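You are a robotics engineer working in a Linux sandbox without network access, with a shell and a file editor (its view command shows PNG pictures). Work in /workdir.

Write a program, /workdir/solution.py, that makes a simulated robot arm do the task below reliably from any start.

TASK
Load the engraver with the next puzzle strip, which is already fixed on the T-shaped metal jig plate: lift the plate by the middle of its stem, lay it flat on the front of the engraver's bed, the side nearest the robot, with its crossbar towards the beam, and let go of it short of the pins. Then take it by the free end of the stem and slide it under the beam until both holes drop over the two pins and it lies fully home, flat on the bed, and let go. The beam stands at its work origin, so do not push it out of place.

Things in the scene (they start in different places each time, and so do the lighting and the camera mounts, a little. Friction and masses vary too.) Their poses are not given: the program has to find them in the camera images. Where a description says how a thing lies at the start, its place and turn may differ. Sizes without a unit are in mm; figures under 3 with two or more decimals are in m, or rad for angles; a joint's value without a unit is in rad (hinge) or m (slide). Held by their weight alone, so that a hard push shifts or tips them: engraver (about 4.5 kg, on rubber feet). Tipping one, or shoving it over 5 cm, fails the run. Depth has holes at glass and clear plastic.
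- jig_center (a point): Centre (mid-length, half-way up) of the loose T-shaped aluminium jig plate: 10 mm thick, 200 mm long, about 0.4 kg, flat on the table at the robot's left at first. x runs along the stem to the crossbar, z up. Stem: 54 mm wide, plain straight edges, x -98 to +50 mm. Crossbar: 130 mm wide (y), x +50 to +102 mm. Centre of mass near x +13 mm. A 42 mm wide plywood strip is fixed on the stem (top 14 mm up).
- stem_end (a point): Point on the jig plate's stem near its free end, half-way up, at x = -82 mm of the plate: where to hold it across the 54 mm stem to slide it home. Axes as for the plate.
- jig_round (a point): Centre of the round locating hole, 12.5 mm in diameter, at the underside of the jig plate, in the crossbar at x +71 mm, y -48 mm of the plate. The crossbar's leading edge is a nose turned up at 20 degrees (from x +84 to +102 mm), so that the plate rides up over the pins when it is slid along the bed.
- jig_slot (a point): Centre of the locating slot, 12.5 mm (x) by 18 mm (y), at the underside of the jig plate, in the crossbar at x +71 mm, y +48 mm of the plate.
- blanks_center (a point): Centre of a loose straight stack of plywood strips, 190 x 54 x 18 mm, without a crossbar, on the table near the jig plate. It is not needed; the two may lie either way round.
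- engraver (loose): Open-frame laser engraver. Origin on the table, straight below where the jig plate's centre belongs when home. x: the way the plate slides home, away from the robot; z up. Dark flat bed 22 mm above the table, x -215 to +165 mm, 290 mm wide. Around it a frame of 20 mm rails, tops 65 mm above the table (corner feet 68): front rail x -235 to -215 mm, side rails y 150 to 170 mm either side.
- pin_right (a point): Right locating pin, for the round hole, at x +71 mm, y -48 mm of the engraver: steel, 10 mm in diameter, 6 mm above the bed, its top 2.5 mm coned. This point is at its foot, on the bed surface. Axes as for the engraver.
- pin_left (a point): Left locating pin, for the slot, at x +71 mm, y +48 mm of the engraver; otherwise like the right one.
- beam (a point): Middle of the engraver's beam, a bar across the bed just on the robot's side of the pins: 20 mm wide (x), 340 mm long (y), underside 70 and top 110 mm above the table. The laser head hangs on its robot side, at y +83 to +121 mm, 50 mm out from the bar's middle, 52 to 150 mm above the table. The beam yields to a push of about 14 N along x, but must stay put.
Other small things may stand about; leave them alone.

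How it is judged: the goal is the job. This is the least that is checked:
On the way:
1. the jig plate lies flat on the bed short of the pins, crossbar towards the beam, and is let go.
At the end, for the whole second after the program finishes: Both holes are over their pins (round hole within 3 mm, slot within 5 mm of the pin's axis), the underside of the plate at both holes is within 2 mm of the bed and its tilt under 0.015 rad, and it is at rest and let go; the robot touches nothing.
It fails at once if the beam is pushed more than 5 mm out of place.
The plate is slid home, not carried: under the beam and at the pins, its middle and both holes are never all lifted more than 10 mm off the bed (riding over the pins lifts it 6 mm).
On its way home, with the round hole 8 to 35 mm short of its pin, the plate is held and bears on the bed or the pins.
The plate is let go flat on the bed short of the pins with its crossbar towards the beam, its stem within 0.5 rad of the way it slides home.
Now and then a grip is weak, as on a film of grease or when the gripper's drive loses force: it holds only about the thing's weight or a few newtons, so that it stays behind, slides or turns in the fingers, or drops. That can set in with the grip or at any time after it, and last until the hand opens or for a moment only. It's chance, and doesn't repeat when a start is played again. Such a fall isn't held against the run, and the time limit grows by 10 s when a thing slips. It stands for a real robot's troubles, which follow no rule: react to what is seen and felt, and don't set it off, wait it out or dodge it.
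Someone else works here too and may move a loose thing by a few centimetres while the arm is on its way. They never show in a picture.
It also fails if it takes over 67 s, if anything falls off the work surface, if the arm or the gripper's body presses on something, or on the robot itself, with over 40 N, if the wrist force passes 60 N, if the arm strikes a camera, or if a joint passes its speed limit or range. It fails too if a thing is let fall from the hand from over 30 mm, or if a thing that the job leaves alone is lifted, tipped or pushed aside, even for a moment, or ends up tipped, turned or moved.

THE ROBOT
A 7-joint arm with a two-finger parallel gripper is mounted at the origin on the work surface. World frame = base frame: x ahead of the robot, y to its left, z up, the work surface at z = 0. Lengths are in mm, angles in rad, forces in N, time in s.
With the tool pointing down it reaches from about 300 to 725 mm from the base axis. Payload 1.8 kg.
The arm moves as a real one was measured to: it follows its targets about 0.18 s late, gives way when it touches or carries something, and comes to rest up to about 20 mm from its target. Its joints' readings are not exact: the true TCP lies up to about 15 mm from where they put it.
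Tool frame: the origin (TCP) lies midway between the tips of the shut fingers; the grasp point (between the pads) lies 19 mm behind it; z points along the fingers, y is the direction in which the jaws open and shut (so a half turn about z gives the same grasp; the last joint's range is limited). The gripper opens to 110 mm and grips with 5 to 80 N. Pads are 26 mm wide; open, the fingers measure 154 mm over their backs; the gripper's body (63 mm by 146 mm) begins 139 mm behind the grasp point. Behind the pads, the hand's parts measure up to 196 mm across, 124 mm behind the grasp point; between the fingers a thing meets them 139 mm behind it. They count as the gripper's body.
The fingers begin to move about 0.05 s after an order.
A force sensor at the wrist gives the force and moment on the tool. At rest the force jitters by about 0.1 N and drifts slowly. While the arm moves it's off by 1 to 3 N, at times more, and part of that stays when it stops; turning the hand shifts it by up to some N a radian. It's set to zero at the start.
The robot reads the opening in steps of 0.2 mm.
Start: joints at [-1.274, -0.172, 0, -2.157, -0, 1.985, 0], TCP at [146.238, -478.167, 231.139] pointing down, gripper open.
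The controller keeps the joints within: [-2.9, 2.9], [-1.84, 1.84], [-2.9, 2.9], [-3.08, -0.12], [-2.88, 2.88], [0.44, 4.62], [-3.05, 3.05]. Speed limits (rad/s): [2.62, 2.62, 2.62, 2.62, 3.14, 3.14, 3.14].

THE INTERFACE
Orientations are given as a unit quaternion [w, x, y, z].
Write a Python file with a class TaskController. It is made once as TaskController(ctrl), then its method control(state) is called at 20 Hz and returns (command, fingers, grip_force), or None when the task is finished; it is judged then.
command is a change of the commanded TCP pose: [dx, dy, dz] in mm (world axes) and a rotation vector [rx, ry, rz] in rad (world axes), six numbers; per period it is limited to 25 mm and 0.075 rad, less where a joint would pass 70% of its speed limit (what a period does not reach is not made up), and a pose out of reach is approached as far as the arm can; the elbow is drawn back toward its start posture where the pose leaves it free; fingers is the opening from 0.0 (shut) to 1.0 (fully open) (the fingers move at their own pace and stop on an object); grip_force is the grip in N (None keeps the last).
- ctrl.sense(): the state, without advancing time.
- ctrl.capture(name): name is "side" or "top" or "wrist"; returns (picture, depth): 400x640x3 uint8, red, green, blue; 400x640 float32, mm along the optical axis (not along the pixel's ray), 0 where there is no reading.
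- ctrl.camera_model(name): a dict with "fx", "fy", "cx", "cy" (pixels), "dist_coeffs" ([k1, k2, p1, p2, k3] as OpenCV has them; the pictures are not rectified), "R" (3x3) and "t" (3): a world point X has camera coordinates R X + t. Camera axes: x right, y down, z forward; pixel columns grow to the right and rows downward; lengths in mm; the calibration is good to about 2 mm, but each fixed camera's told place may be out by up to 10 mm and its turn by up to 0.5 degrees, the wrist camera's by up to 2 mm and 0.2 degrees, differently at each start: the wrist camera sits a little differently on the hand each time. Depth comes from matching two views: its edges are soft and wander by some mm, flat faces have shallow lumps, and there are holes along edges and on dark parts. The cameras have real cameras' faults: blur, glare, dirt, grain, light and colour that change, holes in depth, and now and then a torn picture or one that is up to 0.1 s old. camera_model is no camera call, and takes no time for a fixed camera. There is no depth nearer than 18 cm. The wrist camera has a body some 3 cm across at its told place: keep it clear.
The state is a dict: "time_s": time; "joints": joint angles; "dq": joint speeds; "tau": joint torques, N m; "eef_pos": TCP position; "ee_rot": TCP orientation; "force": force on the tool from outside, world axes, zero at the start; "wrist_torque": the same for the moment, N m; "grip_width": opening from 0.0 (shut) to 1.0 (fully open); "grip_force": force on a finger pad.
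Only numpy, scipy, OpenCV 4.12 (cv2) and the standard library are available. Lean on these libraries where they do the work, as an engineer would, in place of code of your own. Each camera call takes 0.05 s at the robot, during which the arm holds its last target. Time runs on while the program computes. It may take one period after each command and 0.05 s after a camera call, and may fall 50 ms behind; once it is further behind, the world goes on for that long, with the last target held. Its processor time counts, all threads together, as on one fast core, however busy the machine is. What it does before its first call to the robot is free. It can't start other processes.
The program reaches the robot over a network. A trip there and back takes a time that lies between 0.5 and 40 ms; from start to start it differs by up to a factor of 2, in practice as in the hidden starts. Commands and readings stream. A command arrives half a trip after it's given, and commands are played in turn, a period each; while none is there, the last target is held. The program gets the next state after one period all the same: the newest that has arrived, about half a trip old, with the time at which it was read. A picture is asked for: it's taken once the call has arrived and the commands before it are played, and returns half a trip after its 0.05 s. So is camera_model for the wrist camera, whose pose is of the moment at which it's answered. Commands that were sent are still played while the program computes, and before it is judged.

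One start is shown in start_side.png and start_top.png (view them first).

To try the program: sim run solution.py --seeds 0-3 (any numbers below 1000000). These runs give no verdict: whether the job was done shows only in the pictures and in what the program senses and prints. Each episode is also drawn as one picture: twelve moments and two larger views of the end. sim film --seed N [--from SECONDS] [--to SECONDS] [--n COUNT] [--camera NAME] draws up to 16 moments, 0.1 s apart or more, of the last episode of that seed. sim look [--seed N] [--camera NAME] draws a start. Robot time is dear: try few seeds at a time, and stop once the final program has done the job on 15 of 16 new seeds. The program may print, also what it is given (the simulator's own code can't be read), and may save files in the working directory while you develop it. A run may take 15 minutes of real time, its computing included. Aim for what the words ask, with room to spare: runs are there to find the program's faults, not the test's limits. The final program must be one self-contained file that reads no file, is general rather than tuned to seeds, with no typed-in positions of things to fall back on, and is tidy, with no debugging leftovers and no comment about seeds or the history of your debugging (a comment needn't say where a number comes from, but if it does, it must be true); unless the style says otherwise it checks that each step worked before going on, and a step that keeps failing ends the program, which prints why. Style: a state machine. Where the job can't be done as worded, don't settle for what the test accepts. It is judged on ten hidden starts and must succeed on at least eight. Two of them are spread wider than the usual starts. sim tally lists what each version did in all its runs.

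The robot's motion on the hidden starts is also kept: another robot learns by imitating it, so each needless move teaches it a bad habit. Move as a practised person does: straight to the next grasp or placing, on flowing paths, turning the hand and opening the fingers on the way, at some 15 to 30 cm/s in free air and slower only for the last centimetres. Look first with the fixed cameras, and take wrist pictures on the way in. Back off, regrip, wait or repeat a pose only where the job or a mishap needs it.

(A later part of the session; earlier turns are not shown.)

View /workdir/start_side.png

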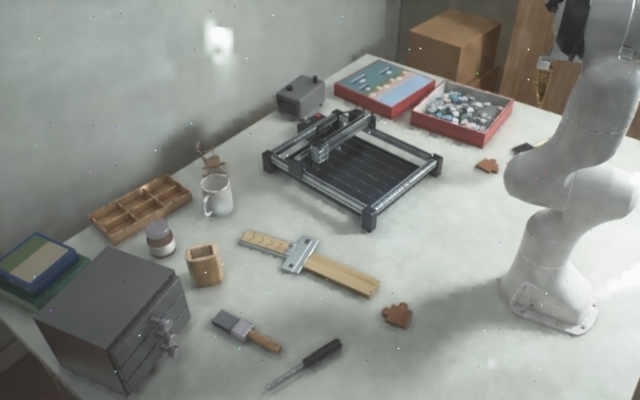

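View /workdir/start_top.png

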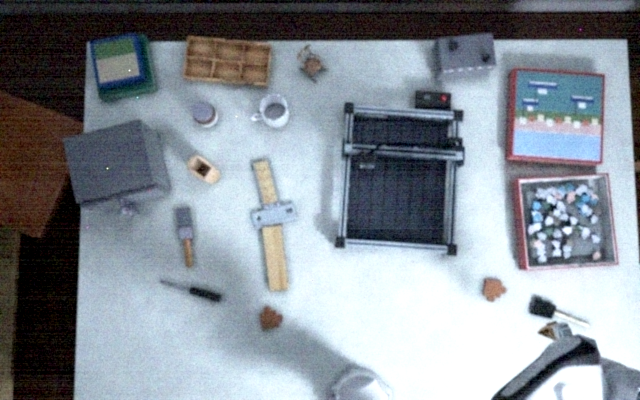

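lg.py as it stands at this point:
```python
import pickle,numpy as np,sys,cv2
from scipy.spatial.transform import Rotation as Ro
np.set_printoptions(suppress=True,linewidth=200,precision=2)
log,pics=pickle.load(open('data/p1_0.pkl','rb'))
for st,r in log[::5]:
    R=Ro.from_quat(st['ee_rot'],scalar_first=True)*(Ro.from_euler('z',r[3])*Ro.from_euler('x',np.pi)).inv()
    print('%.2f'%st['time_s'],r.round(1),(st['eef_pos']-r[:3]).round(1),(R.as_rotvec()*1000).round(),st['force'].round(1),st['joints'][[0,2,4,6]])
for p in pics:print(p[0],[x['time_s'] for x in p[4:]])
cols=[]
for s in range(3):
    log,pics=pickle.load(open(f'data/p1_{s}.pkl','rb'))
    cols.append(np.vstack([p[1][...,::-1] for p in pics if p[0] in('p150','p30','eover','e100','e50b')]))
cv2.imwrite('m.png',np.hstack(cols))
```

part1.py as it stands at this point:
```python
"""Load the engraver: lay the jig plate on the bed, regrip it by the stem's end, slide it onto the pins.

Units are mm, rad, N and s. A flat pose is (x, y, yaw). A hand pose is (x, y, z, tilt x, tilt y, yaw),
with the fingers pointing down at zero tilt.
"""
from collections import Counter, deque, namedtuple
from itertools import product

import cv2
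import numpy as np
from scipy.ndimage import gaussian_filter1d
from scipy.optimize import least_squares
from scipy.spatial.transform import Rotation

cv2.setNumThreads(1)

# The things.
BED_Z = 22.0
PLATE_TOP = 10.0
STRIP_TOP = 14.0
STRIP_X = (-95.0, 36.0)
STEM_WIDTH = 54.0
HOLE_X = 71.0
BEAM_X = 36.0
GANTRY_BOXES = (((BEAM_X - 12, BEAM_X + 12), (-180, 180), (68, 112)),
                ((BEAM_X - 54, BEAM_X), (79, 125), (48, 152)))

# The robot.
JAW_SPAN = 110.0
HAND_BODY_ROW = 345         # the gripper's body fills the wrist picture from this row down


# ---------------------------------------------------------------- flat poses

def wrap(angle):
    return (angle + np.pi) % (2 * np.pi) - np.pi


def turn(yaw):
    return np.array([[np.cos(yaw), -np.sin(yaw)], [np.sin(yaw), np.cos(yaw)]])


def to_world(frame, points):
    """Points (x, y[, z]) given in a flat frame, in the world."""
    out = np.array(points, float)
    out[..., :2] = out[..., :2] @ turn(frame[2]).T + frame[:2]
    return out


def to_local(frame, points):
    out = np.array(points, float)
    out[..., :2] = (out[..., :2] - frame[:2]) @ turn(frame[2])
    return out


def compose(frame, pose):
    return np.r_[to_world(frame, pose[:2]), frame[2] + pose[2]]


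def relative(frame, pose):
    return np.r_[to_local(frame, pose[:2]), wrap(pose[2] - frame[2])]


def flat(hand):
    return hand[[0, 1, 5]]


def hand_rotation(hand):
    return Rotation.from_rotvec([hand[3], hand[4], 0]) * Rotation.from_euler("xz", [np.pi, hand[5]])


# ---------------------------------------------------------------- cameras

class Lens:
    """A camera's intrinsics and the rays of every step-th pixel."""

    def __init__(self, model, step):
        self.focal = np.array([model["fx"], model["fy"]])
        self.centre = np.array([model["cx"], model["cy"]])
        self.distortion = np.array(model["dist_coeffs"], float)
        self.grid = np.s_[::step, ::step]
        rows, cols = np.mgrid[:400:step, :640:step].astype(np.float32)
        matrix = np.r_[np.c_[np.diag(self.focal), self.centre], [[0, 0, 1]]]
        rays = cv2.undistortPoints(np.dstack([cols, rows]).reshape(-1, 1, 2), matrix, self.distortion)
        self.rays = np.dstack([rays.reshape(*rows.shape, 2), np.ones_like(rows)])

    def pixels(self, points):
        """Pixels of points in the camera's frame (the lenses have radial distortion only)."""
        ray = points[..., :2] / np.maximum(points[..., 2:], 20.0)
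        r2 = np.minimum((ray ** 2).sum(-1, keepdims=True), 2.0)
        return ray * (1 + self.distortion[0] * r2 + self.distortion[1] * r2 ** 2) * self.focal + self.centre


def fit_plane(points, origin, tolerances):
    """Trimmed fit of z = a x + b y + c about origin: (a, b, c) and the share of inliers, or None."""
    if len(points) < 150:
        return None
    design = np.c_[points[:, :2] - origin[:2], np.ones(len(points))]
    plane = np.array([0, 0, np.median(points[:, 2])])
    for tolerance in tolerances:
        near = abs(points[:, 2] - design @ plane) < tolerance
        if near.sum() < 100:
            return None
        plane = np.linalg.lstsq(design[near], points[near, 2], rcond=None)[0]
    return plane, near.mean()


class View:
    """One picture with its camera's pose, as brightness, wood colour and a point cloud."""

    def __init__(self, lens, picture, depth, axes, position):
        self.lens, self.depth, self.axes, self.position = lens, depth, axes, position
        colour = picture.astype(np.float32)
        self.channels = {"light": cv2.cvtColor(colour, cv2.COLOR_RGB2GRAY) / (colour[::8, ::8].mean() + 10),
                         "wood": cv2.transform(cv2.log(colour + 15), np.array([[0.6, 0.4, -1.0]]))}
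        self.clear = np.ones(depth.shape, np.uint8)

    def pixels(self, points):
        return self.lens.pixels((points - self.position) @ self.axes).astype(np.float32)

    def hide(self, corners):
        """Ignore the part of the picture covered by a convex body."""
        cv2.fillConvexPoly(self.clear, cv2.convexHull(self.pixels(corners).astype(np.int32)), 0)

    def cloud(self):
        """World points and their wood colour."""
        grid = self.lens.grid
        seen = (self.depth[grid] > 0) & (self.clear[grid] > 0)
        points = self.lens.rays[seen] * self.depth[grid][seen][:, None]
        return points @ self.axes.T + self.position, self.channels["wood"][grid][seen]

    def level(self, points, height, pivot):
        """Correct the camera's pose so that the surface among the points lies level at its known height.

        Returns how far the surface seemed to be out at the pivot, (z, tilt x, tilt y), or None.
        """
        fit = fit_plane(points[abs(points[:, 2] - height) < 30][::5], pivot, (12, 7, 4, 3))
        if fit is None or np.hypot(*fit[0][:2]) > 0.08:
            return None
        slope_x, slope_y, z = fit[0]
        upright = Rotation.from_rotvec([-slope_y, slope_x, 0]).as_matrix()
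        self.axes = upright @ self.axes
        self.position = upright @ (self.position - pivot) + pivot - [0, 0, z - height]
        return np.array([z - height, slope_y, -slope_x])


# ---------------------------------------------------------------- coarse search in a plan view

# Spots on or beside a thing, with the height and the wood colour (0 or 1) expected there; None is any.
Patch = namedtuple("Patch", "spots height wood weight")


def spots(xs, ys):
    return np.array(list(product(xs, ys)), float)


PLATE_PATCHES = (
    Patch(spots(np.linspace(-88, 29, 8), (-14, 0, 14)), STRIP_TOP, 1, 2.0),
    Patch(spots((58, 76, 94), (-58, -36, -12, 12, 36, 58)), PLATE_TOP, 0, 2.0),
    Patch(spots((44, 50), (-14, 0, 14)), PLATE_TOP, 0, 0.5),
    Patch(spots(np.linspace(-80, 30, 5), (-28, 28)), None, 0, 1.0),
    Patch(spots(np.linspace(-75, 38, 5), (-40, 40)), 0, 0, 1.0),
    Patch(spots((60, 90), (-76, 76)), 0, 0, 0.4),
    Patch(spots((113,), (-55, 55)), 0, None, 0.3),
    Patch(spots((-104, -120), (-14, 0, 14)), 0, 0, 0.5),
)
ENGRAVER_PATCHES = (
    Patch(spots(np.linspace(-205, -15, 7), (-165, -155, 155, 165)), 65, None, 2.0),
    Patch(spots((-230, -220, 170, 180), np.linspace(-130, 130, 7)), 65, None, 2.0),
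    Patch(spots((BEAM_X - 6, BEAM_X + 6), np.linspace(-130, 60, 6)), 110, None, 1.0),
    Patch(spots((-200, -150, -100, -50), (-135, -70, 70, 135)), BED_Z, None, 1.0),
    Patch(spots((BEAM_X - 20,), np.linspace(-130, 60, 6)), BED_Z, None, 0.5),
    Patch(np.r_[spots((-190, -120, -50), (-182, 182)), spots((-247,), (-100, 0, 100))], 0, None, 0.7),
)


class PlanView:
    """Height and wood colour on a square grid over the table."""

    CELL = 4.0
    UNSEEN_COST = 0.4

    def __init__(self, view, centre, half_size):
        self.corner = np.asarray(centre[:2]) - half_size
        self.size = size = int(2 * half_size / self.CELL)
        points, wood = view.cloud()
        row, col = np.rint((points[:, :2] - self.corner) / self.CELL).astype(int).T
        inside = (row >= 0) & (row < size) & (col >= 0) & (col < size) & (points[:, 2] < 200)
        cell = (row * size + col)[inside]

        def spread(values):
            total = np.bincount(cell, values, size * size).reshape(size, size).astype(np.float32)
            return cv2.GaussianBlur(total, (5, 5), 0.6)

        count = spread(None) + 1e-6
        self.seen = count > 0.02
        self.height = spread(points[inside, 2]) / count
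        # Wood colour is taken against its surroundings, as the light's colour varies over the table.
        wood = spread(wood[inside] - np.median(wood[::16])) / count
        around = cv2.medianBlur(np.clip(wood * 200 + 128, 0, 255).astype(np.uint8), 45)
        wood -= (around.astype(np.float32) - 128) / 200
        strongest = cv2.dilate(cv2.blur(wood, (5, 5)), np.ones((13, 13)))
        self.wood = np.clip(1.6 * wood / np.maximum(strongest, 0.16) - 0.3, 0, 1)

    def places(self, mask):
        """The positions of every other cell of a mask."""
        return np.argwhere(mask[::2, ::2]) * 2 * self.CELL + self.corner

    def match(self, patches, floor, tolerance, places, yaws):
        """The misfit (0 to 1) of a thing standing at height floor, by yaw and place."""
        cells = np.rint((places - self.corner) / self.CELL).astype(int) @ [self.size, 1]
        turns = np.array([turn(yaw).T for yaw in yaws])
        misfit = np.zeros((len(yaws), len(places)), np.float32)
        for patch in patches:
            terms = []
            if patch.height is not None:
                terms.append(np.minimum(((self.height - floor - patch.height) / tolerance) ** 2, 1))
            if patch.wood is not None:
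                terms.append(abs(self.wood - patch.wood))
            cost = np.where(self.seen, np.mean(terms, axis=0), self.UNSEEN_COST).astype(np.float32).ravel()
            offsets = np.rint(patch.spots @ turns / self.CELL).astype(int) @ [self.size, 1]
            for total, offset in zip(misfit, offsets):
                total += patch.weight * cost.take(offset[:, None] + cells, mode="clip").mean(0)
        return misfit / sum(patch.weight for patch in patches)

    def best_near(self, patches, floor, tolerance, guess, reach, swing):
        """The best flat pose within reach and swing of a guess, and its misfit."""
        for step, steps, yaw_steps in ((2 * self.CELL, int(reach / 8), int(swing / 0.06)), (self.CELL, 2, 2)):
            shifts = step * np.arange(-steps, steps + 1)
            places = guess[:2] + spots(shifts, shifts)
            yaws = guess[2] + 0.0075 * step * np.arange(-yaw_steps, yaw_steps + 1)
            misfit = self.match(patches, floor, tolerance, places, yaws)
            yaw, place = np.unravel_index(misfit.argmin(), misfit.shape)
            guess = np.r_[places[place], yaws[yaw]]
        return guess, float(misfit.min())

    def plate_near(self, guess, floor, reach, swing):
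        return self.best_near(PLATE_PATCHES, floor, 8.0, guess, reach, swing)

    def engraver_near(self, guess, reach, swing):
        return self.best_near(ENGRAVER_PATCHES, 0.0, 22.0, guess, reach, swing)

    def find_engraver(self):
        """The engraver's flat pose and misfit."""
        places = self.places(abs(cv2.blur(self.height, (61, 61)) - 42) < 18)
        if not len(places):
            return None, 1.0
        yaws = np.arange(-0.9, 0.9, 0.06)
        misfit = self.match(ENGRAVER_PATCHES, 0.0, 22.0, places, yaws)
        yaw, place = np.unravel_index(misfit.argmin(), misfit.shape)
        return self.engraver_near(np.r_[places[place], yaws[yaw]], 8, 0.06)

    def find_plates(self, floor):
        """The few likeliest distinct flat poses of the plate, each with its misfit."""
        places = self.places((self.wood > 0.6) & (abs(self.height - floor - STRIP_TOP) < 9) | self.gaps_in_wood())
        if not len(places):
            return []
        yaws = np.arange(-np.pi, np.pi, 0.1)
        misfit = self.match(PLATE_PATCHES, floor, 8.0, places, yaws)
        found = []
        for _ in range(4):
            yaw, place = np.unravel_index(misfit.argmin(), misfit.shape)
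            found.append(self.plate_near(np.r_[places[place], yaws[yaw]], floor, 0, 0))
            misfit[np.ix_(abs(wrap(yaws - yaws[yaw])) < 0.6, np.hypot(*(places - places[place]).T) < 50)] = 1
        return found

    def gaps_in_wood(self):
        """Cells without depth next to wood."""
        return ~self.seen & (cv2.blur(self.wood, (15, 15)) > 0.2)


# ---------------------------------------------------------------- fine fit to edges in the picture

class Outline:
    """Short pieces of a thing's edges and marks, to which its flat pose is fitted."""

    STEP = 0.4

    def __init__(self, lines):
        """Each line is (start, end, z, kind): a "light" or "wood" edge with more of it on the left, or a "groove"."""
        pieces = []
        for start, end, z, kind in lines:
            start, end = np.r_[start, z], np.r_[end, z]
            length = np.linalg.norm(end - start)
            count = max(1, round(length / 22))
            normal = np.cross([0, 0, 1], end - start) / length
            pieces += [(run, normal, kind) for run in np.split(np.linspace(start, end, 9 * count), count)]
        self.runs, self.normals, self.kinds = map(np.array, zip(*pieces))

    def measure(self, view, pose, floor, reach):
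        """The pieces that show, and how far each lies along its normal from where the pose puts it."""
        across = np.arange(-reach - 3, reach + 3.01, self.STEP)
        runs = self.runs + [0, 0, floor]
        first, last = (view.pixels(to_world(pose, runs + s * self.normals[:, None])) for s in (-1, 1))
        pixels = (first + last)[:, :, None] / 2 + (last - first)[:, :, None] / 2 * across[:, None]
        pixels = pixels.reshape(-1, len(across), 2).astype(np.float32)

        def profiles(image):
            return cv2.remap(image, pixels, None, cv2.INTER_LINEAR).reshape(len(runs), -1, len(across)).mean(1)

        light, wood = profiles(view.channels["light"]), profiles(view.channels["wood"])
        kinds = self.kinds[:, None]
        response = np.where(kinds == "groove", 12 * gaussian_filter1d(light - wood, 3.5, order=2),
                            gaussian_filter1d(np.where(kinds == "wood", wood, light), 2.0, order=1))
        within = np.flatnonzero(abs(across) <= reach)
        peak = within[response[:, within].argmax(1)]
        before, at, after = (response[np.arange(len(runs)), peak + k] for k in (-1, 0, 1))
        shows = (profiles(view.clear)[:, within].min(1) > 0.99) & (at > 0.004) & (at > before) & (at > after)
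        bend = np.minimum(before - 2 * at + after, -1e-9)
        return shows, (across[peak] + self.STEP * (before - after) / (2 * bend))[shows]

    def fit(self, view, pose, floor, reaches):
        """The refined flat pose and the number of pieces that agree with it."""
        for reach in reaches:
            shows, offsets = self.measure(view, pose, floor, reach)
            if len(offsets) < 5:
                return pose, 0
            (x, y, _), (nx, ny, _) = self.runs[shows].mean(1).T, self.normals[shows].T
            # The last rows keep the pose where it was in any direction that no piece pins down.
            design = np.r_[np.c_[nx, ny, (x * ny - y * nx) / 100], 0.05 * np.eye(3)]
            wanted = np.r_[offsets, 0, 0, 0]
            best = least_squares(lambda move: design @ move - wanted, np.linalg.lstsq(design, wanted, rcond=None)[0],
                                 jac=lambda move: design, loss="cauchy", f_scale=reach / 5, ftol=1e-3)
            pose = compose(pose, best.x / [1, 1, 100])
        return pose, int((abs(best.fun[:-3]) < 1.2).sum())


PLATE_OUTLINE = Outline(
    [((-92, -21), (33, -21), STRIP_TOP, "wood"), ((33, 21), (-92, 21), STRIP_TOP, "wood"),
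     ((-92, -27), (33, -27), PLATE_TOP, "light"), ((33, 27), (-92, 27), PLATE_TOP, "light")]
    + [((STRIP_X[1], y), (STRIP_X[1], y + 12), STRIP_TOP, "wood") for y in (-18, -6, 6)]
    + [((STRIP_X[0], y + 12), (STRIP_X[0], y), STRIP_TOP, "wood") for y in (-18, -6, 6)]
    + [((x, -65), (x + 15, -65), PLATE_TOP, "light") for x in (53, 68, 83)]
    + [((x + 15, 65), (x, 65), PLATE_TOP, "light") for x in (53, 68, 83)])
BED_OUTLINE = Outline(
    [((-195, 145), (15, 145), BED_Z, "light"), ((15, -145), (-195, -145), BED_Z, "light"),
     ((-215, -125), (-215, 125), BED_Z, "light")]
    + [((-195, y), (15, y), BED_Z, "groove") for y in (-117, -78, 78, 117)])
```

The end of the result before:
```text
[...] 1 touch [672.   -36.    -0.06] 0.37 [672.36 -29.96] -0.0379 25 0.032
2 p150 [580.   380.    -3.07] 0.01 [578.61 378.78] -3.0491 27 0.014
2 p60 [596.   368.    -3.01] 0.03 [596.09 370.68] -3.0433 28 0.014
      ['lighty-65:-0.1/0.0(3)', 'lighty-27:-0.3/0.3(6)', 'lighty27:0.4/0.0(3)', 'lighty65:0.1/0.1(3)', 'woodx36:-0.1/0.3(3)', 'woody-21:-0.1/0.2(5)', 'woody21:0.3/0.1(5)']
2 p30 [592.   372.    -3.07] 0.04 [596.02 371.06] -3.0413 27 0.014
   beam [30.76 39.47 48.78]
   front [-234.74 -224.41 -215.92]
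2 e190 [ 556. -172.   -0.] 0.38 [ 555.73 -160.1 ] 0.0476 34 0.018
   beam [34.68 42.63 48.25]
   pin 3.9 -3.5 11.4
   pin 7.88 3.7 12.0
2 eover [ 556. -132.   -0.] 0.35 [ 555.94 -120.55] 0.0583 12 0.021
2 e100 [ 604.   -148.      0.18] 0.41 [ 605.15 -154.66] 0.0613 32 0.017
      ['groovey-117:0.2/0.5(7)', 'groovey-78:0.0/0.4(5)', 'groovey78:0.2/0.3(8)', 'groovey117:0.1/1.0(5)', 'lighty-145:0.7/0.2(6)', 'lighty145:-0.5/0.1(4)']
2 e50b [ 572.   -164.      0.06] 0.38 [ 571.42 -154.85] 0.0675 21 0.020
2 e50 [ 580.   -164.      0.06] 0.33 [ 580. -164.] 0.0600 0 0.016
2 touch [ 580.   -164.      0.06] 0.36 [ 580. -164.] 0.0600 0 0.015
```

```bash
cd /workdir; sed -i 's/^BEAM_X = 36.0/BEAM_X = 40.0/' part1.py; cat > t2.py <<'E'
from part1 import *
import pickle
log,pics=pickle.load(open(f'data/p1_0.pkl','rb'));e=np.array([530.86,-87.48,.007]);out=[]
for tag,im,d,m,a,b,c in pics:
    if tag not in('e190','e100','e50'):continue
    v=View(Lens(m,2),im,d,m['R'].T,-m['R'].T@m['t']);P=v.cloud()[0]
    q=to_local(e,P);print(v.level(P[(abs(q[:,0]+25)<180)&(abs(q[:,1])<135)],22,c['eef_pos']))
    pv=PlanView(v,e,300);h=cv2.applyColorMap(np.clip(pv.height*2+20,0,255).astype('u1'),20);h[~pv.seen]=0;h=cv2.resize(h,None,fx=4,fy=4,interpolation=0)
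    for p in ENGRAVER_PATCHES:
        print(pv.match([p],0,22,e[None,:2],e[2:]),end='')
        for x in to_world(e,p.spots)-pv.corner+2:cv2.circle(h,(int(x[1]),int(x[0])),2,(255,255,255),-1)
    out.append(h[::-1,::-1])
cv2.imwrite('m.png',np.hstack(out))
E
python3 t2.py
```

View /workdir/m.png

```text
[ 4.33892183 -0.01902423 -0.01064601]
[[0.6274161]][[0.43980318]][[0.6668076]][[0.14052275]][[0.00080827]][[0.4]][ 4.20233627 -0.01615338 -0.01062872]
[[0.53003865]][[0.5285714]][[0.95]][[0.17052767]][[0.00104272]][[0.40007052]][ 4.11869283 -0.01397392 -0.01176264]
[[0.434866]][[0.39999995]][[0.90000004]][[0.18538694]][[5.5960383e-05]][[0.3778138]]
```

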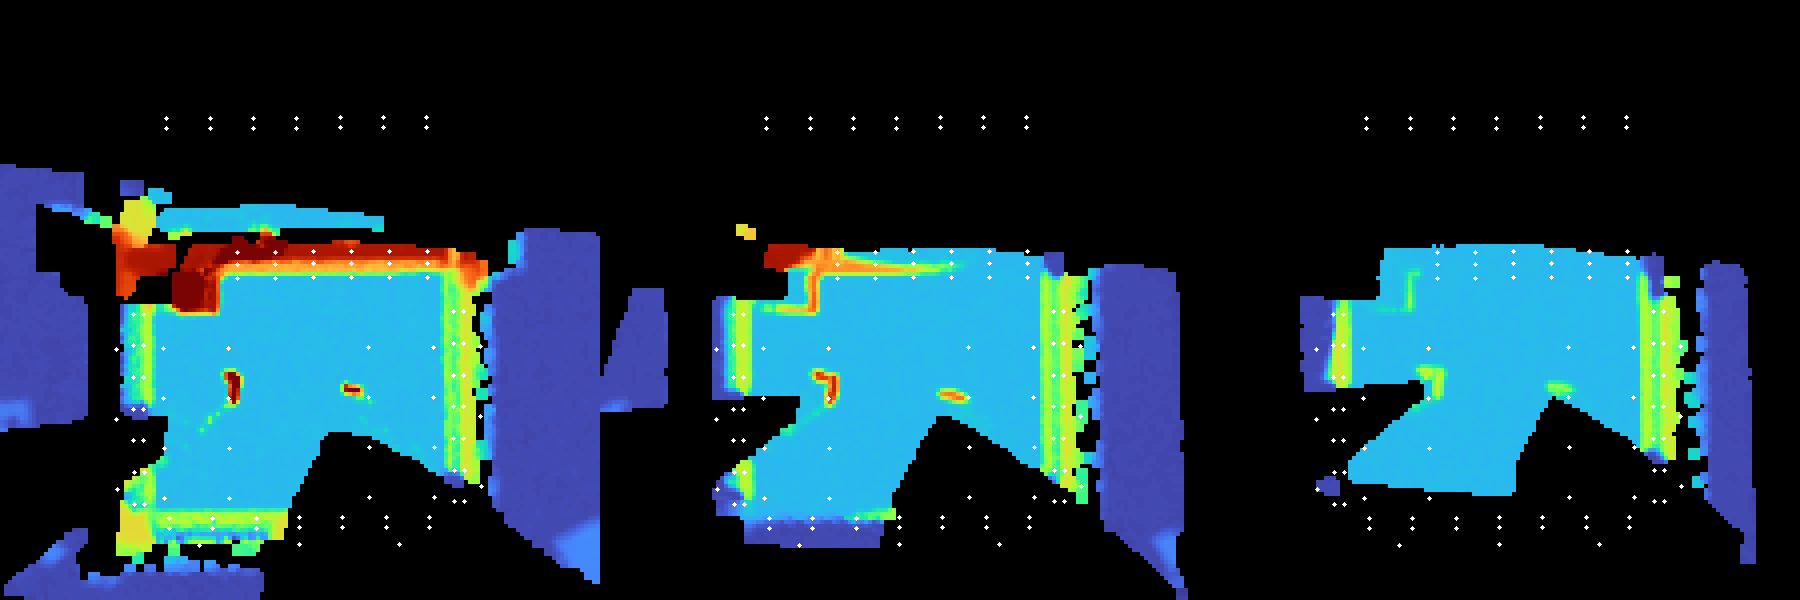

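```bash
cd /workdir; python3 - <<'E'
s=open('part1.py').read()
a=s.index('# ---------------------------------------------------------------- coarse search'); b=s.index('# ---------------------------------------------------------------- fine fit')
new='''# ---------------------------------------------------------------- coarse search

UNSEEN_COST = 0.4


def spots(*axes):
    return np.array(list(product(*axes)), float)


def best_of(misfit_of, places, yaws):
    """The flat pose with the least misfit, and that misfit."""
    misfit = misfit_of(places, yaws)
    yaw, place = np.unravel_index(misfit.argmin(), misfit.shape)
    return np.r_[places[place], yaws[yaw]], float(misfit.min())


def best_near(misfit_of, guess, reach, swing):
    """Search within reach and swing of a guess, coarsely and then finely."""
    for step, steps, yaw_step, yaw_steps in ((8, int(reach / 8), 0.06, int(swing / 0.06)), (4, 2, 0.02, 2)):
        shifts = step * np.arange(-steps, steps + 1)
        guess, misfit = best_of(misfit_of, guess[:2] + spots(shifts, shifts),
                                guess[2] + yaw_step * np.arange(-yaw_steps, yaw_steps + 1))
    return guess, misfit


# Points on the engraver's side rails, end rails, beam and bed.
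ENGRAVER_SPOTS = np.r_[spots(np.linspace(-200, -20, 6), (-165, -155, 155, 165), [65]),
                       spots((-230, -220), np.linspace(-130, 130, 7), [65]),
                       spots((170, 180), (-100, 0, 100), [65]),
                       spots((BEAM_X - 5, BEAM_X + 5), np.linspace(-130, 60, 5), [110]),
                       spots([BEAM_X - 10], np.linspace(-130, 60, 5), [82]),
                       spots((-180, -130, -80, -30), (-138, 138), [BED_Z]),
                       spots([-208], (-100, -50, 50, 100), [BED_Z])]


def engraver_misfit(view, places, yaws):
    """By yaw and place, how badly (0 to 1) the engraver's surfaces agree with the depth picture."""
    depth = view.depth * view.clear
    origins = ((np.c_[places, np.zeros(len(places))] - view.position) @ view.axes).astype(np.float32)
    misfit = []
    for yaw in yaws:
        points = origins[:, None] + (to_world([0, 0, yaw], ENGRAVER_SPOTS) @ view.axes).astype(np.float32)
        read = cv2.remap(depth, view.lens.pixels(points), None, cv2.INTER_NEAREST)
        beyond = read - points[..., 2]
        cost = np.minimum((beyond / 16) ** 2, np.where(beyond < 0, 0.7, 1.0))
        misfit.append(np.where(read > 0, cost, UNSEEN_COST).mean(1))
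    return np.array(misfit)


# Spots on and beside the plate, with the height and the wood colour (0 or 1) expected there; None is any.
Patch = namedtuple("Patch", "spots height wood weight")
PLATE_PATCHES = (
    Patch(spots(np.linspace(-88, 29, 8), (-14, 0, 14)), STRIP_TOP, 1, 2.0),
    Patch(spots((58, 76, 94), (-58, -34, -12, 12, 34, 58)), PLATE_TOP, 0, 2.0),
    Patch(spots((44, 50), (-14, 0, 14)), PLATE_TOP, 0, 0.5),
    Patch(spots(np.linspace(-80, 30, 5), (-28, 28)), None, 0, 1.0),
    Patch(spots(np.linspace(-75, 38, 5), (-40, 40)), 0, 0, 1.0),
    Patch(spots((60, 90), (-76, 76)), 0, 0, 0.4),
    Patch(spots((113,), (-55, 55)), 0, None, 0.3),
    Patch(spots((-104, -120), (-14, 0, 14)), 0, 0, 0.5),
)


class PlanView:
    """Height and wood colour on a square grid, for finding the plate on a floor of a given height."""

    CELL = 4.0

    def __init__(self, view, centre, half_size, floor):
        self.corner = np.asarray(centre[:2]) - half_size
        self.size = size = int(2 * half_size / self.CELL)
        points, wood = view.cloud()
        row, col = np.rint((points[:, :2] - self.corner) / self.CELL).astype(int).T
        inside = (row >= 0) & (row < size) & (col >= 0) & (col < size) & (points[:, 2] < 200)
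        cell = (row * size + col)[inside]

        def spread(values):
            total = np.bincount(cell, values, size * size).reshape(size, size).astype(np.float32)
            return cv2.GaussianBlur(total, (5, 5), 0.6)

        count = spread(None) + 1e-6
        self.seen = count > 0.02
        self.height = spread(points[inside, 2] - floor) / count
        # Wood colour is taken against its surroundings, as the light's colour varies over the table.
        wood = spread(wood[inside] - np.median(view.channels["wood"][::8, ::8])) / count
        around = cv2.medianBlur(np.clip(wood * 200 + 128, 0, 255).astype(np.uint8), 45)
        wood -= (around.astype(np.float32) - 128) / 200
        strongest = cv2.dilate(cv2.blur(wood, (5, 5)), np.ones((41, 41)))
        self.wood = np.clip(1.6 * wood / np.clip(strongest, 0.16, 0.4) - 0.3, 0, 1)
        self.costs = [self.cost(patch) for patch in PLATE_PATCHES]

    def cost(self, patch):
        terms = []
        if patch.height is not None:
            terms.append(np.minimum(((self.height - patch.height) / 8) ** 2, 1))
        if patch.wood is not None:
            terms.append(abs(self.wood - patch.wood))
        return np.where(self.seen, np.mean(terms, axis=0), UNSEEN_COST).astype(np.float32).ravel()

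    def places(self, mask, stride):
        return np.argwhere(mask[::stride, ::stride]) * stride * self.CELL + self.corner

    def plate_misfit(self, places, yaws):
        """By yaw and place, how badly (0 to 1) the plate agrees with the plan."""
        cells = np.rint((places - self.corner) / self.CELL).astype(int) @ [self.size, 1]
        turns = np.array([turn(yaw).T for yaw in yaws])
        misfit = np.zeros((len(yaws), len(places)), np.float32)
        for patch, cost in zip(PLATE_PATCHES, self.costs):
            offsets = np.rint(patch.spots @ turns / self.CELL).astype(int) @ [self.size, 1]
            for total, offset in zip(misfit, offsets):
                total += patch.weight * cost.take(offset[:, None] + cells, mode="clip").mean(0)
        return misfit / sum(patch.weight for patch in PLATE_PATCHES)

    def plate_candidates(self):
        """The few likeliest distinct flat poses of the plate, each with its misfit."""
        strip = (self.wood > 0.5) & (abs(self.height - STRIP_TOP) < 9)
        depth_hole = ~self.seen & (cv2.blur(strip.astype(np.float32), (15, 15)) > 0.15)
        places = self.places(strip | depth_hole, 2)
        if not len(places):
            return []
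        yaws = np.arange(-np.pi, np.pi, 0.1)
        misfit = self.plate_misfit(places, yaws)
        found = []
        for _ in range(4):
            yaw, place = np.unravel_index(misfit.argmin(), misfit.shape)
            found.append(best_near(self.plate_misfit, np.r_[places[place], yaws[yaw]], 0, 0))
            misfit[np.ix_(abs(wrap(yaws - yaws[yaw])) < 0.6, np.hypot(*(places - places[place]).T) < 50)] = 1
        return found


def find_engraver(view, plan):
    """The engraver's flat pose and misfit, searched for wherever the plan is about as high as it is."""
    places = plan.places(abs(cv2.blur(plan.height, (61, 61)) - 38) < 16, 3)
    if not len(places):
        return None, 1.0
    misfit_of = partial(engraver_misfit, view)
    return best_near(misfit_of, best_of(misfit_of, places, np.arange(-0.8, 0.81, 0.08))[0], 16, 0.12)


'''
s=s[:a]+new+s[b:]
s=s.replace("from itertools","from functools import partial\nfrom itertools")
a=s.index("        ray = points[..., :2] / np.max");b=s.index("\n\ndef fit_plane")
s=s[:a]+'''        (fx, fy), (cx, cy), (k1, k2) = self.focal.tolist(), self.centre.tolist(), self.distortion[:2].tolist()
        z = np.maximum(points[..., 2], 20.0)
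        x, y = points[..., 0] / z, points[..., 1] / z
        r2 = np.minimum(x * x + y * y, 2.0)
        stretch = 1 + r2 * (k1 + k2 * r2)
        return np.stack([x * stretch * fx + cx, y * stretch * fy + cy], -1).astype(np.float32)
'''+s[b:]
s=s.replace("@ self.axes).astype(np.float32)\n\n    def hide","@ self.axes)\n\n    def hide")
s=s.replace('''HAND_BODY_ROW = 345         # the gripper's body fills the wrist picture from this row down
''','''HAND_BODY_ROW = 345         # the gripper's body fills the wrist picture from this row down
FINGER_PROFILE = ((-5, 5), (10, 5), (-5, -130), (50, -130), (60, -100))     # (out from the pad, tool z), padded
TWIST_RANGE = (-2.90, 2.97)  # hand yaw less the arm's bearing that the last joint allows with a margin

# The plan.
LIFT_GRASP_X = -6.0         # on the plate: mid-stem, on the side of the centre of mass
SLIDE_GRASP_X = -82.0
LAY_X = -92.0               # on the engraver: the plate comes down between the front rail and the beam
TIP_CLEARANCE = 2.0
HOVER = 32.0                # fingertips above the floor when the last picture before a grasp is taken
CARRY_Z = 180.0
APPROACH_OPENING = 86.0
CARRY_GRIP = 60.0
SLIDE_GRIP = 15.0
SEAT_FORCE = 7.0
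MAX_TRIES = 4
TIME_LIMIT = 67.0
''')
open('part1.py','w').write(s)
E
cat > part2.py <<'E'


# ---------------------------------------------------------------- motion

X, Y, Z, YAW = 0, 1, 2, 5
PERIOD = 0.05


def ease(elapsed, duration, ramp=0.7):
    """The share of a stroke done: speed rises and falls as half cosines, with a cruise between."""
    ramp = min(ramp, duration / 2)

    def covered(t):
        rising = np.clip(t, 0, ramp)
        return (rising - ramp / np.pi * np.sin(np.pi * rising / ramp)) / 2 + max(t - ramp, 0)

    elapsed = min(elapsed, duration)
    return (covered(elapsed) - covered(elapsed - duration + ramp)) / (duration - ramp)


def travel_time(change):
    cruise = max(np.linalg.norm(change[:3]) / 280, abs(change[YAW]) / 1.35)
    return max(cruise + min(0.7, 0.35 + cruise), 0.45)


class Arm:
    """Moves the hand by overlapping smooth strokes, and trims away the arm's sag and friction."""

    DELAY, LAG, TRIM_RATE = 0.10, 0.11, 2.0

    def __init__(self, state):
        self.history = deque(maxlen=40)
        self.read(state)
        self.clock, self.last_time = 0.0, state["time_s"]
        self.goal, self.sent, self.expected = self.pose.copy(), self.pose.copy(), self.pose.copy()
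        self.path = deque([np.r_[0.0, self.pose]], maxlen=12)
        self.strokes = []
        self.trim, self.trimming = np.zeros(6), np.ones(6)
        self.opening, self.grip = JAW_SPAN, CARRY_GRIP

    def read(self, state):
        self.time, self.force = state["time_s"], np.array(state["force"])
        self.width = state["grip_width"] * JAW_SPAN
        axes = Rotation.from_quat(state["ee_rot"], scalar_first=True).as_matrix()
        rough = state["joints"][0] + state["joints"][2] - state["joints"][6]
        yaw = rough + wrap(np.arctan2(axes[1, 0] + axes[0, 1], axes[0, 0] - axes[1, 1]) - rough)
        self.pose = np.r_[state["eef_pos"], axes[1, 2], -axes[0, 2], yaw]
        self.history.append(np.r_[self.time, self.pose])

    @staticmethod
    def sample(track, time):
        times, *columns = np.array(track).T
        return np.array([np.interp(time, times, column) for column in columns])

    def pose_at(self, time):
        return self.sample(self.history, time)

    def velocity(self):
        return (self.pose - self.pose_at(self.time - 0.15)) / 0.15

    def shift(self, change, duration, delay=0.0):
        """Add a stroke to those under way."""
        self.strokes.append((self.clock + delay, duration, np.array(change, float)))
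        self.goal = self.goal + change

    def move(self, goal, duration, delay=0.0):
        self.shift(goal - self.goal, duration, delay)

    def move_over(self, goal, duration, delay=0.0):
        """Move to a goal in all but height."""
        self.shift((goal - self.goal) * [1, 1, 0, 1, 1, 1], duration, delay)

    def move_z(self, z, duration, delay=0.0):
        self.shift([0, 0, z - self.goal[Z], 0, 0, 0], duration, delay)

    def time_left(self):
        return max((start + duration - self.clock for start, duration, _ in self.strokes), default=0.0)

    def reference(self):
        return self.goal - sum(change * (1 - ease(self.clock - start, duration))
                               for start, duration, change in self.strokes)

    def halt(self):
        self.goal, self.strokes = self.reference(), []

    def command(self):
        step = float(np.clip(self.time - self.last_time, PERIOD, 2 * PERIOD))
        self.clock, self.last_time = self.clock + step, self.time
        self.strokes = [stroke for stroke in self.strokes if stroke[0] + stroke[1] > self.clock]
        reference = self.reference()
        self.path.append(np.r_[self.clock, reference])
        self.expected += (self.sample(self.path, self.clock - self.DELAY) - self.expected) * step / (step + self.LAG)
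        self.trim += self.trimming * self.TRIM_RATE * step * (self.expected - self.pose)
        change = reference + self.trim - self.sent
        change[:3] /= max(1, np.linalg.norm(change[:3]) / 24)
        change[3:] /= max(1, np.linalg.norm(change[3:]) / 0.074)
        spin = hand_rotation(self.sent + change) * hand_rotation(self.sent).inv()
        self.sent += change
        return np.r_[change[:3], spin.as_rotvec()], self.opening / JAW_SPAN, self.grip


def twist_for(grasp, hand):
    """The hand's yaw nearest to a flat grasp pose that the last joint allows, and by how much it falls short."""
    bearing = np.arctan2(grasp[Y], grasp[X])
    wanted = wrap(grasp[2] - bearing)
    twist = np.clip(wanted, *TWIST_RANGE)
    return bearing + twist, abs(wanted - twist)


# ---------------------------------------------------------------- the task

class TaskFailed(Exception):
    pass


class TaskController:
    """State machine. Each state is a generator that yields once a period and returns the next state.

    survey -> reach -> grasp -> carry -> lay -> regrip -> slide -> release -> leave
    """

    def __init__(self, ctrl):
        self.ctrl = ctrl
        self.arm = Arm(ctrl.sense())
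        self.models = {name: ctrl.camera_model(name) for name in ("top", "side", "wrist")}
        self.lenses = {name: Lens(model, 2 if name == "wrist" else 1) for name, model in self.models.items()}
        axes, position = self.told_pose("wrist")
        hand = hand_rotation(self.arm.pose).as_matrix()
        self.mount = hand.T @ axes, hand.T @ (position - self.arm.pose[:3])
        self.engraver = self.plate = None       # flat poses
        self.floor = 0.0                        # height of what the plate lies on
        self.skew = np.zeros(3)                 # error of the arm's readings here: z, tilt x, tilt y
        self.hold = None                        # the hand's flat pose on the plate
        self.hold_z = TIP_CLEARANCE             # the fingertips' height over the plate's underside
        self.deadline = TIME_LIMIT
        self.setbacks = Counter()
        self.running = self.survey()

    def control(self, state):
        self.arm.read(state)
        while self.running is not None:
            try:
                if self.arm.time > self.deadline - 1.5:
                    raise TaskFailed("out of time")
                next(self.running)
                return self.arm.command()
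            except StopIteration as finished:
                self.running = finished.value() if finished.value else None
            except TaskFailed as reason:
                print(f"Giving up: {reason}.")
                self.running = None
        return None

    def setback(self, what):
        self.setbacks[what] += 1
        if self.setbacks[what] >= MAX_TRIES:
            raise TaskFailed(f"{what}, {MAX_TRIES} times")
        print(f"{self.arm.time:.1f} s: {what}; trying again.")

    # ------------------------------------------------------------ looking

    def told_pose(self, name):
        axes = np.array(self.models[name]["R"]).T
        return axes, -axes @ self.models[name]["t"]

    def fixed_view(self, name):
        view = View(self.lenses[name], *self.ctrl.capture(name), *self.told_pose(name))
        points = view.cloud()[0][::3]
        view.level(points[np.hypot(*(points - WORK_CENTRE)[:, :2].T) < 480], 0.0, WORK_CENTRE)
        return view

    def wrist_view(self):
        """A wrist picture with the hand masked out, and the hand's pose when it was taken."""
        picture, depth = self.ctrl.capture("wrist")
        self.arm.read(self.ctrl.sense())
        hand = self.arm.pose_at(self.arm.time - PICTURE_AGE)
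        axes = hand_rotation(hand).as_matrix()
        view = View(self.lenses["wrist"], picture, depth, axes @ self.mount[0], hand[:3] + axes @ self.mount[1])
        view.clear[HAND_BODY_ROW:] = 0
        for side in (-1, 1):
            finger = [(x, side * (self.arm.width / 2 + out), z) for x in (-18, 18) for out, z in FINGER_PROFILE]
            view.hide(finger @ axes.T + hand[:3])
        return view, hand

    def level(self, view, hand, floor):
        """Level a wrist view on the table or the bed."""
        points = view.cloud()[0]
        x, y, _ = to_local(self.engraver, points).T
        on_bed, off_engraver = (abs(x + 25) < 180) & (abs(y) < 135), (abs(x + 25) > 230) | (abs(y) > 190)
        skew = view.level(points[on_bed if floor else off_engraver], floor, hand[:3])
        if skew is not None:
            self.skew = skew
        return skew is not None

    def sight_plate(self, view, floor, search):
        """Update the plate's pose from a levelled view, searching around its last pose if asked."""
        guess = self.plate
        if search:
            guess, misfit = best_near(PlanView(view, guess, 220, floor).plate_misfit, guess, 64, 0.45)
            if misfit > 0.22:
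                return False
        pose, support = PLATE_OUTLINE.fit(view, guess, floor, (6, 2.5))
        if support >= 10:
            self.plate = pose
        return support >= 10

    def sight_engraver(self, view, search):
        """Update the engraver's pose from a levelled view, searching around its last pose if asked."""
        guess = self.engraver
        if search:
            guess, _ = best_near(partial(engraver_misfit, view), guess, 56, 0.18)
        for box in GANTRY_BOXES:
            view.hide(to_world(guess, spots(*box)))
        pose, support = BED_OUTLINE.fit(view, guess, 0.0, (8, 3))
        if support >= 14:
            self.engraver = pose
        return support >= 14

    def look_at_plate(self):
        view, hand = self.wrist_view()
        levelled = self.level(view, hand, self.floor)
        yield
        return levelled and self.sight_plate(view, self.floor, True)

    def look_at_engraver(self):
        view, hand = self.wrist_view()
        levelled = self.level(view, hand, BED_Z)
        yield
        return levelled and self.sight_engraver(view, True)

    def look_at_bed(self, held):
        """Measure the plate on the bed and the engraver in one picture; if it is held, the hold too."""
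        view, hand = self.wrist_view()
        levelled = self.level(view, hand, BED_Z)
        yield
        if held:
            self.plate = self.plate_in(hand)
        seen = (levelled and (self.sight_engraver(view, False) or self.sight_engraver(view, True))
                and (self.sight_plate(view, BED_Z, True) or self.sight_plate(view, BED_Z, False)))
        if seen and held:
            self.hold = relative(self.plate, flat(hand))
        return view if seen else None

    def plate_in(self, hand):
        """Where the held plate is for a pose of the hand."""
        return compose(flat(hand), relative(self.hold, np.zeros(3)))

    def lift_at_holes(self, view):
        """How far the plate's holes are off the bed, from the slope of its strip; None if that is not seen."""
        x, y, z = to_local(self.plate, view.cloud()[0]).T
        strip = (x > -20) & (x < STRIP_X[1] - 6) & (abs(y) < 15) & (z < BED_Z + 30)
        if strip.sum() < 40:
            return None
        return float(np.median((z[strip] - BED_Z - STRIP_TOP) * (HOLE_X + 98) / (x[strip] + 98)))

    # ------------------------------------------------------------ moving

    def hand_goal(self, plate, hold, z):
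        """The hand's pose, in the arm's readings, for a hold on a plate pose and a true height."""
        grasp = compose(plate, hold)
        return np.r_[grasp[:2], z + self.skew[0], self.skew[1:], twist_for(grasp, self.arm.pose)[0]]

    def on_bed(self, x):
        return compose(self.engraver, [x, 0, 0])

    def wait(self, duration):
        end = self.arm.clock + duration
        while self.arm.clock < end:
            yield

    def finish_strokes(self, early=0.0):
        while self.arm.time_left() > early:
            yield

    def arrive(self, across, down, patience):
        """Finish the strokes and come within the tolerances of the goal. False if something is in the way."""
        arm = self.arm
        calm, end = arm.force, arm.clock + arm.time_left() + patience
        while arm.clock < end:
            error = arm.goal - arm.pose
            if np.linalg.norm(arm.force - calm) > 8:
                arm.halt()
                return np.hypot(*error[:2]) < 2 * across and abs(error[Z]) < 4
            if arm.time_left() < 0.15 and np.hypot(*error[:2]) < across and abs(error[Z]) < down:
                break
            yield
        return True

    def close_on_stem(self, grip):
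        arm = self.arm
        arm.opening, arm.grip = 0.0, grip
        widths = deque(maxlen=3)
        yield from self.wait(0.15)
        for _ in range(40):
            widths.append(arm.width)
            if len(widths) == 3 and np.ptp(widths) < 0.5:
                break
            yield
        return self.has_stem()

    def has_stem(self):
        return abs(self.arm.width - STEM_WIDTH) < 8

    def open_fingers(self):
        self.arm.opening = APPROACH_OPENING
        for _ in range(20):
            if self.arm.width > STEM_WIDTH + 10:
                return
            yield
        raise TaskFailed("the fingers do not open")

    # ------------------------------------------------------------ states

    def survey(self):
        """Find the engraver and the plate with the fixed cameras."""
        top, side = self.fixed_view("top"), self.fixed_view("side")
        table = PlanView(top, WORK_CENTRE, WORK_HALF_SIZE, 0.0)
        engraver, misfit = find_engraver(top, table)
        if misfit < 0.35:
            self.engraver = engraver
        options = []
        if self.engraver is not None:
            for floor, centre, half_size in ((0.0, WORK_CENTRE, WORK_HALF_SIZE), (BED_Z, self.engraver, 280)):
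                plan = PlanView(top, centre, half_size, floor) if floor else table
                witness = PlanView(side, centre, half_size, floor)
                options += [(0.6 * misfit + 0.4 * best_near(witness.plate_misfit, pose, 24, 0)[1], floor, pose)
                            for pose, misfit in plan.plate_candidates()]
        misfit, self.floor, self.plate = min(options, key=lambda option: option[0], default=(1.0, 0.0, None))
        if misfit < 0.22:
            return self.reach
        self.setback("no engraver is seen" if self.engraver is None else "the plate is not seen lying flat")
        yield from self.wait(0.2)
        return self.survey

    def reach(self):
        """Sweep over to the plate, turning on the way, and correct the aim from wrist pictures."""
        arm = self.arm
        self.hold = np.array([LIFT_GRASP_X, 0, 0])
        if twist_for(compose(self.plate, self.hold), arm.pose)[1] > 0:
            self.hold[2] = np.pi

        def hover():
            return self.hand_goal(self.plate, self.hold, self.floor + HOVER)

        duration = max(travel_time(hover() - arm.goal), 1.2)
        middle = (hover() + arm.goal)[:2] / 2
        bow = np.r_[middle * max(400 / np.linalg.norm(middle) - 1, 0), 0, 0, 0, 0]     # keeps clear of the base
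        arm.move_over(hover(), duration)
        arm.shift(bow, duration / 2)
        arm.shift(-bow, duration / 2, duration / 2)
        arm.move_z(hover()[Z], 1.7, duration - 1.2)
        arm.opening = APPROACH_OPENING
        yield from self.finish_strokes(early=0.75)
        if (yield from self.look_at_plate()):
            arm.move(hover(), 0.6)
        yield from self.finish_strokes(early=0.2)
        for _ in range(MAX_TRIES):
            if (yield from self.look_at_plate()):
                change = hover() - arm.goal
                arm.move(hover(), travel_time(change))
                if twist_for(compose(self.plate, self.hold), arm.pose)[1] > 0.06:
                    self.setback("the wrist cannot turn far enough for this hold")
                    return self.turn_round
                if np.hypot(*change[:2]) < 7 and abs(change[YAW]) < 0.1:
                    return self.grasp
                yield from self.finish_strokes()
        self.setback("the plate is not where it was seen")
        return self.stand_back

    def turn_round(self):
        """Rise far enough to turn the hand for the other hold."""
        self.arm.move_z(CARRY_Z, 1.0)
        yield from self.wait(0.5)
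        return self.reach

    def grasp(self):
        """Come down over the middle of the stem and close on it."""
        arm = self.arm
        arm.move(self.hand_goal(self.plate, self.hold, self.floor + TIP_CLEARANCE), 0.6)
        if not ((yield from self.arrive(2.5, 1.2, 0.7)) and (yield from self.close_on_stem(CARRY_GRIP))):
            self.setback("the fingers missed the stem")
            return self.stand_back
        self.hold[X] = relative(self.plate, flat(arm.pose))[X]
        self.hold_z = arm.pose[Z] - self.skew[0] - self.floor
        return self.carry

    def carry(self):
        """Lift the plate, swing it over the frame and bring it down to just above the bed."""
        arm = self.arm

        def over_bed(height):
            return self.hand_goal(self.on_bed(LAY_X), self.hold, BED_Z + self.hold_z + height)

        def hold_on(early):
            while arm.time_left() > early and self.has_stem():
                yield
            return self.has_stem()

        arm.move_z(CARRY_Z, 1.25)
        arm.move_over(over_bed(0), travel_time((over_bed(0) - arm.goal) * [1, 1, 0, 1, 1, 1]), 0.45)
        if not (yield from hold_on(0.4)):
            return self.lost_plate
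        while not (yield from self.look_at_engraver()):
            self.setback("the bed is not seen from the wrist")
            yield from self.wait(0.15)
        correction = travel_time((over_bed(0) - arm.goal) * [1, 1, 0, 1, 1, 1])
        arm.move_over(over_bed(0), correction)
        arm.move_z(over_bed(12)[Z], 1.3, max(correction - 0.45, 0))
        if not (yield from hold_on(0.75)):
            return self.lost_plate
        if (yield from self.look_at_engraver()):
            arm.move(over_bed(12), 0.45)
        return self.lay if (yield from hold_on(0.3)) else self.lost_plate

    def lay(self):
        """Lower the plate until the bed bears it, and let go."""
        arm = self.arm
        rest = BED_Z + self.hold_z + self.skew[0]
        hanging = arm.force[Z]
        arm.move_z(rest - 8, 0.9)
        end = arm.clock + 3.0
        while arm.clock < end:
            if not self.has_stem():
                return self.lost_plate
            push, gap = arm.force[Z] - hanging, arm.pose[Z] - rest
            if push > 20 or (push > 4 and gap < 3):
                break
            if push > 4:
                arm.grip = SLIDE_GRIP       # one end is down first: let the plate pivot flat
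            yield
        arm.halt()
        arm.move_z(arm.pose[Z] + 1, 0.3)
        self.plate, self.floor = self.plate_in(arm.pose), BED_Z
        yield from self.open_fingers()
        return self.regrip

    def regrip(self):
        """Run the open fingers back along the stem and close them on its free end."""
        arm = self.arm
        self.hold = np.array([SLIDE_GRASP_X, 0, 0])

        def at_end(height):
            return self.hand_goal(self.plate, self.hold, BED_Z + height)

        change = at_end(0) - arm.goal
        duration = max(travel_time(change), 0.8)
        if abs(change[YAW]) > 1:
            arm.move_z(at_end(60)[Z], 0.7)
            arm.move_over(at_end(0), duration, 0.3)
            arm.move_z(at_end(HOVER)[Z], 0.7, duration - 0.3)
        else:
            arm.move_z(at_end(7)[Z], 0.3)
            arm.move_over(at_end(0), duration)
        yield from self.finish_strokes(early=0.05)
        while not (yield from self.look_at_bed(held=False)):
            self.setback("the plate is not seen on the bed")
        arm.move(at_end(TIP_CLEARANCE), 0.3 + (arm.goal[Z] - at_end(7)[Z]) / 80)
        if not ((yield from self.arrive(2.5, 1.2, 0.6)) and (yield from self.close_on_stem(SLIDE_GRIP))):
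            self.setback("the fingers missed the stem's end")
            return self.stand_back
        self.hold[X] = relative(self.plate, flat(arm.pose))[X]
        return self.slide

    def slide(self):
        """Push the plate along the bed, steering from wrist pictures, until the pins stop it."""
        arm = self.arm

        def pushed_to(x):
            return self.hand_goal(self.on_bed(x), self.hold, BED_Z + TIP_CLEARANCE)

        def offset():
            return relative(self.engraver, self.plate_in(arm.pose))

        # The bed sets height and tilt from here on.
        arm.trimming[2:5] = 0
        arm.shift([0, 0, -1.5, 0, 0, 0], 0.3)
        calm = arm.force
        duration = 0.5 + abs(RUN_UP_X - offset()[X]) / 90
        arm.move_over(pushed_to(RUN_UP_X), duration)
        for early in (duration * 0.7, 0.3):
            yield from self.finish_strokes(early)
            if (yield from self.look_at_bed(held=True)):
                arm.move_over(pushed_to(RUN_UP_X), 0.3)
        arm.move_over(pushed_to(OVERRUN), 1.9)
        end = arm.clock + 3.2
        while arm.clock < end and self.has_stem():
            resistance = to_local([0, 0, self.engraver[2]], calm - arm.force)[X]
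            stalled = np.hypot(*arm.velocity()[:2]) < 4
            if resistance > 3 * SEAT_FORCE or (resistance > SEAT_FORCE and stalled and offset()[X] > -5):
                break
            yield
        arm.halt()
        return self.release

    def release(self):
        """Ease off, let go and check that the plate lies flat over the pins."""
        arm = self.arm
        self.plate = self.plate_in(arm.pose)
        arm.move_over(arm.pose, 0.25)
        arm.trimming[:] = 1
        arm.move_z(arm.pose[Z] + 2, 0.3)
        yield from self.open_fingers()
        while True:
            view = yield from self.look_at_bed(held=False)
            lift = view and self.lift_at_holes(view)
            if lift is not None:
                break
            self.setback("the plate is not seen on the bed")
        miss = to_local(self.engraver, to_world(self.plate, [HOLE_X, 0])) - [HOLE_X, 0]
        if abs(miss[X]) < 6 and abs(miss[Y]) < 4 and lift < 3:
            print(f"The plate is home: holes {miss[X]:+.1f} mm along, {miss[Y]:+.1f} mm across, {lift:+.1f} mm up.")
            return self.leave
        self.setback("the plate has not dropped over the pins")
        return self.regrip

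    def leave(self):
        """Raise the hand clear of the plate."""
        self.arm.move_z(self.arm.goal[Z] + 70, 0.8)
        yield from self.finish_strokes()

    def lost_plate(self):
        self.setback("the plate slipped from the fingers")
        self.deadline = TIME_LIMIT + 10
        self.arm.halt()
        yield
        return self.stand_back

    def stand_back(self):
        """Open, rise and move aside so that the fixed cameras see the work."""
        arm = self.arm
        arm.trimming[:] = 1
        yield from self.open_fingers()
        arm.move_z(STAND_BACK[Z], 1.2)
        arm.move_over(STAND_BACK, travel_time(STAND_BACK - arm.goal), 0.7 if arm.pose[Z] < 150 else 0.0)
        yield from self.finish_strokes()
        return self.survey
E
python3 - <<'E'
s=open('/workdir/part1.py').read()
s=s.replace("TIP_CLEARANCE = 2.0\n","""RUN_UP_X = -38.0            # the plate is lined up by here, before its nose meets the pins
OVERRUN = 6.0               # the slide aims this far past home, so that the pins are felt
TIP_CLEARANCE = 2.0
""").replace("\n# The plan.","""PICTURE_AGE = 0.05          # of a picture, against the state read right after it
WORK_CENTRE = np.array([480.0, 100.0, 0.0])     # the fixed cameras search all that the arm can reach around here
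WORK_HALF_SIZE = 640
STAND_BACK = np.array([200.0, -380.0, 230.0, 0.0, 0.0, 0.0])     # hand pose out of the fixed cameras' way

# The plan.""")
open('/workdir/part1.py','w').write(s)
E
cat part1.py part2.py > solution.py
cat > wrap.txt <<'E'

# ---- dev recorder
import pickle, time as _t
np.set_printoptions(suppress=True,linewidth=200,precision=2)
_Base=TaskController
class _Rec:
    def __init__(s,c): s.c=c; s.pics=[]; s.owner=None
    def sense(s): return s.c.sense()
    def camera_model(s,n): return s.c.camera_model(n)
    def capture(s,n):
        r=s.c.capture(n); o=s.owner
        s.pics.append(dict(n=n,im=r[0],d=r[1],st=s.c.sense(),state=o.running.__name__,plate=o.plate,eng=o.engraver,floor=o.floor)); return r
_ev=[]
_fit=Outline.fit
def _f(s,v,p,fl,r):
    o=_fit(s,v,p,fl,r); _ev.append('   fit %s %s %.4f n=%d from %s'%('plate' if s is PLATE_OUTLINE else 'bed',o[0][:2],o[0][2],o[1],relative(o[0],p))); return o
Outline.fit=_f
_bn=best_near
def best_near(f,g,r,sw):
    o=_bn(f,g,r,sw)
    if r>0:_ev.append('   near r%d %s %.2f'%(r,o[0],o[1]))
    return o
class TaskController(_Base):
    def __init__(s,c):
        s.rec=_Rec(c); s.rec.owner=s; s.log=[]; s.prev=None; super().__init__(s.rec)
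        s.fn='data/r_%s.pkl'%('%.2f'%s.models['top']['t'][0]); print(s.fn)
    def dump(s): pickle.dump(dict(log=s.log,pics=s.rec.pics,ev=_ev,models=s.models,mount=s.mount),open(s.fn,'wb'))
    def control(s,st):
        t=_t.process_time(); n=len(_ev)
        r=super().control(st)
        nm=s.running.__name__ if s.running else 'end'
        if len(_ev)>n: _ev.append('  ^ t=%.2f hand %s skew %s hold %s cpu %.3f'%(st['time_s'],s.arm.pose[[0,1,2,5]],s.skew*[1,1e3,1e3],None if s.hold is None else s.hold*[1,1,1e3],_t.process_time()-t))
        if nm!=s.prev: _ev.append('%.2f %s'%(st['time_s'],nm)); print(_ev[-1],end='; '); s.prev=nm
        s.log.append(dict(st=st,state=nm,pose=s.arm.pose.copy(),exp=s.arm.expected.copy(),sent=s.arm.sent.copy(),trim=s.arm.trim.copy(),eng=s.engraver,hold=None if s.hold is None else s.hold.copy()))
        if r is None or (np.linalg.norm(st['force'])>35): s.dump()
        return HOOK(s,r) if r is not None else None
def HOOK(s,r): return r
E
cat > go.sh <<'E'
cat solution.py wrap.txt $2 > dev.py; sim run dev.py --seeds $1 | tee last.txt
python3 - <<'P'
import re,os
for m in re.finditer(r'seed (\d+): .*?(data/r_\S+pkl)',open('last.txt').read(),re.S):
    if os.path.exists(m[2]): os.replace(m[2],f'data/run{m[1]}.pkl')
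P
E
cat > show.py <<'E'
import pickle,sys
from solution import *
np.set_printoptions(suppress=True,linewidth=220,precision=1,sign=' ')
d=pickle.load(open(f'data/run{sys.argv[1]}.pkl','rb'))
if len(sys.argv)==2: print('\n'.join(d['ev']))
else:
  k=np.array([1,1,1,1e3,1e3,1e3])
  for l in [l for l in d['log'] if float(sys.argv[2])<=l['st']['time_s']<=float(sys.argv[3])][::int(sys.argv[4])]:
    st=l['st'];o=relative(l['eng'],compose(flat(l['pose']),relative(l['hold'],np.zeros(3))))
    print('%.2f %-7s'%(st['time_s'],l['state']),'z%.1f'%l['pose'][2],'off',o*[1,1,1e3],'err',((l['pose']-l['exp'])*k).round(),'trim',(l['trim']*k).round(),'F',st['force'],'w%.1f g%.0f'%(st['grip_width']*110,st['grip_force']))
E
bash go.sh 0; python3 show.py 0; python3 show.py 0 4 30 3
```

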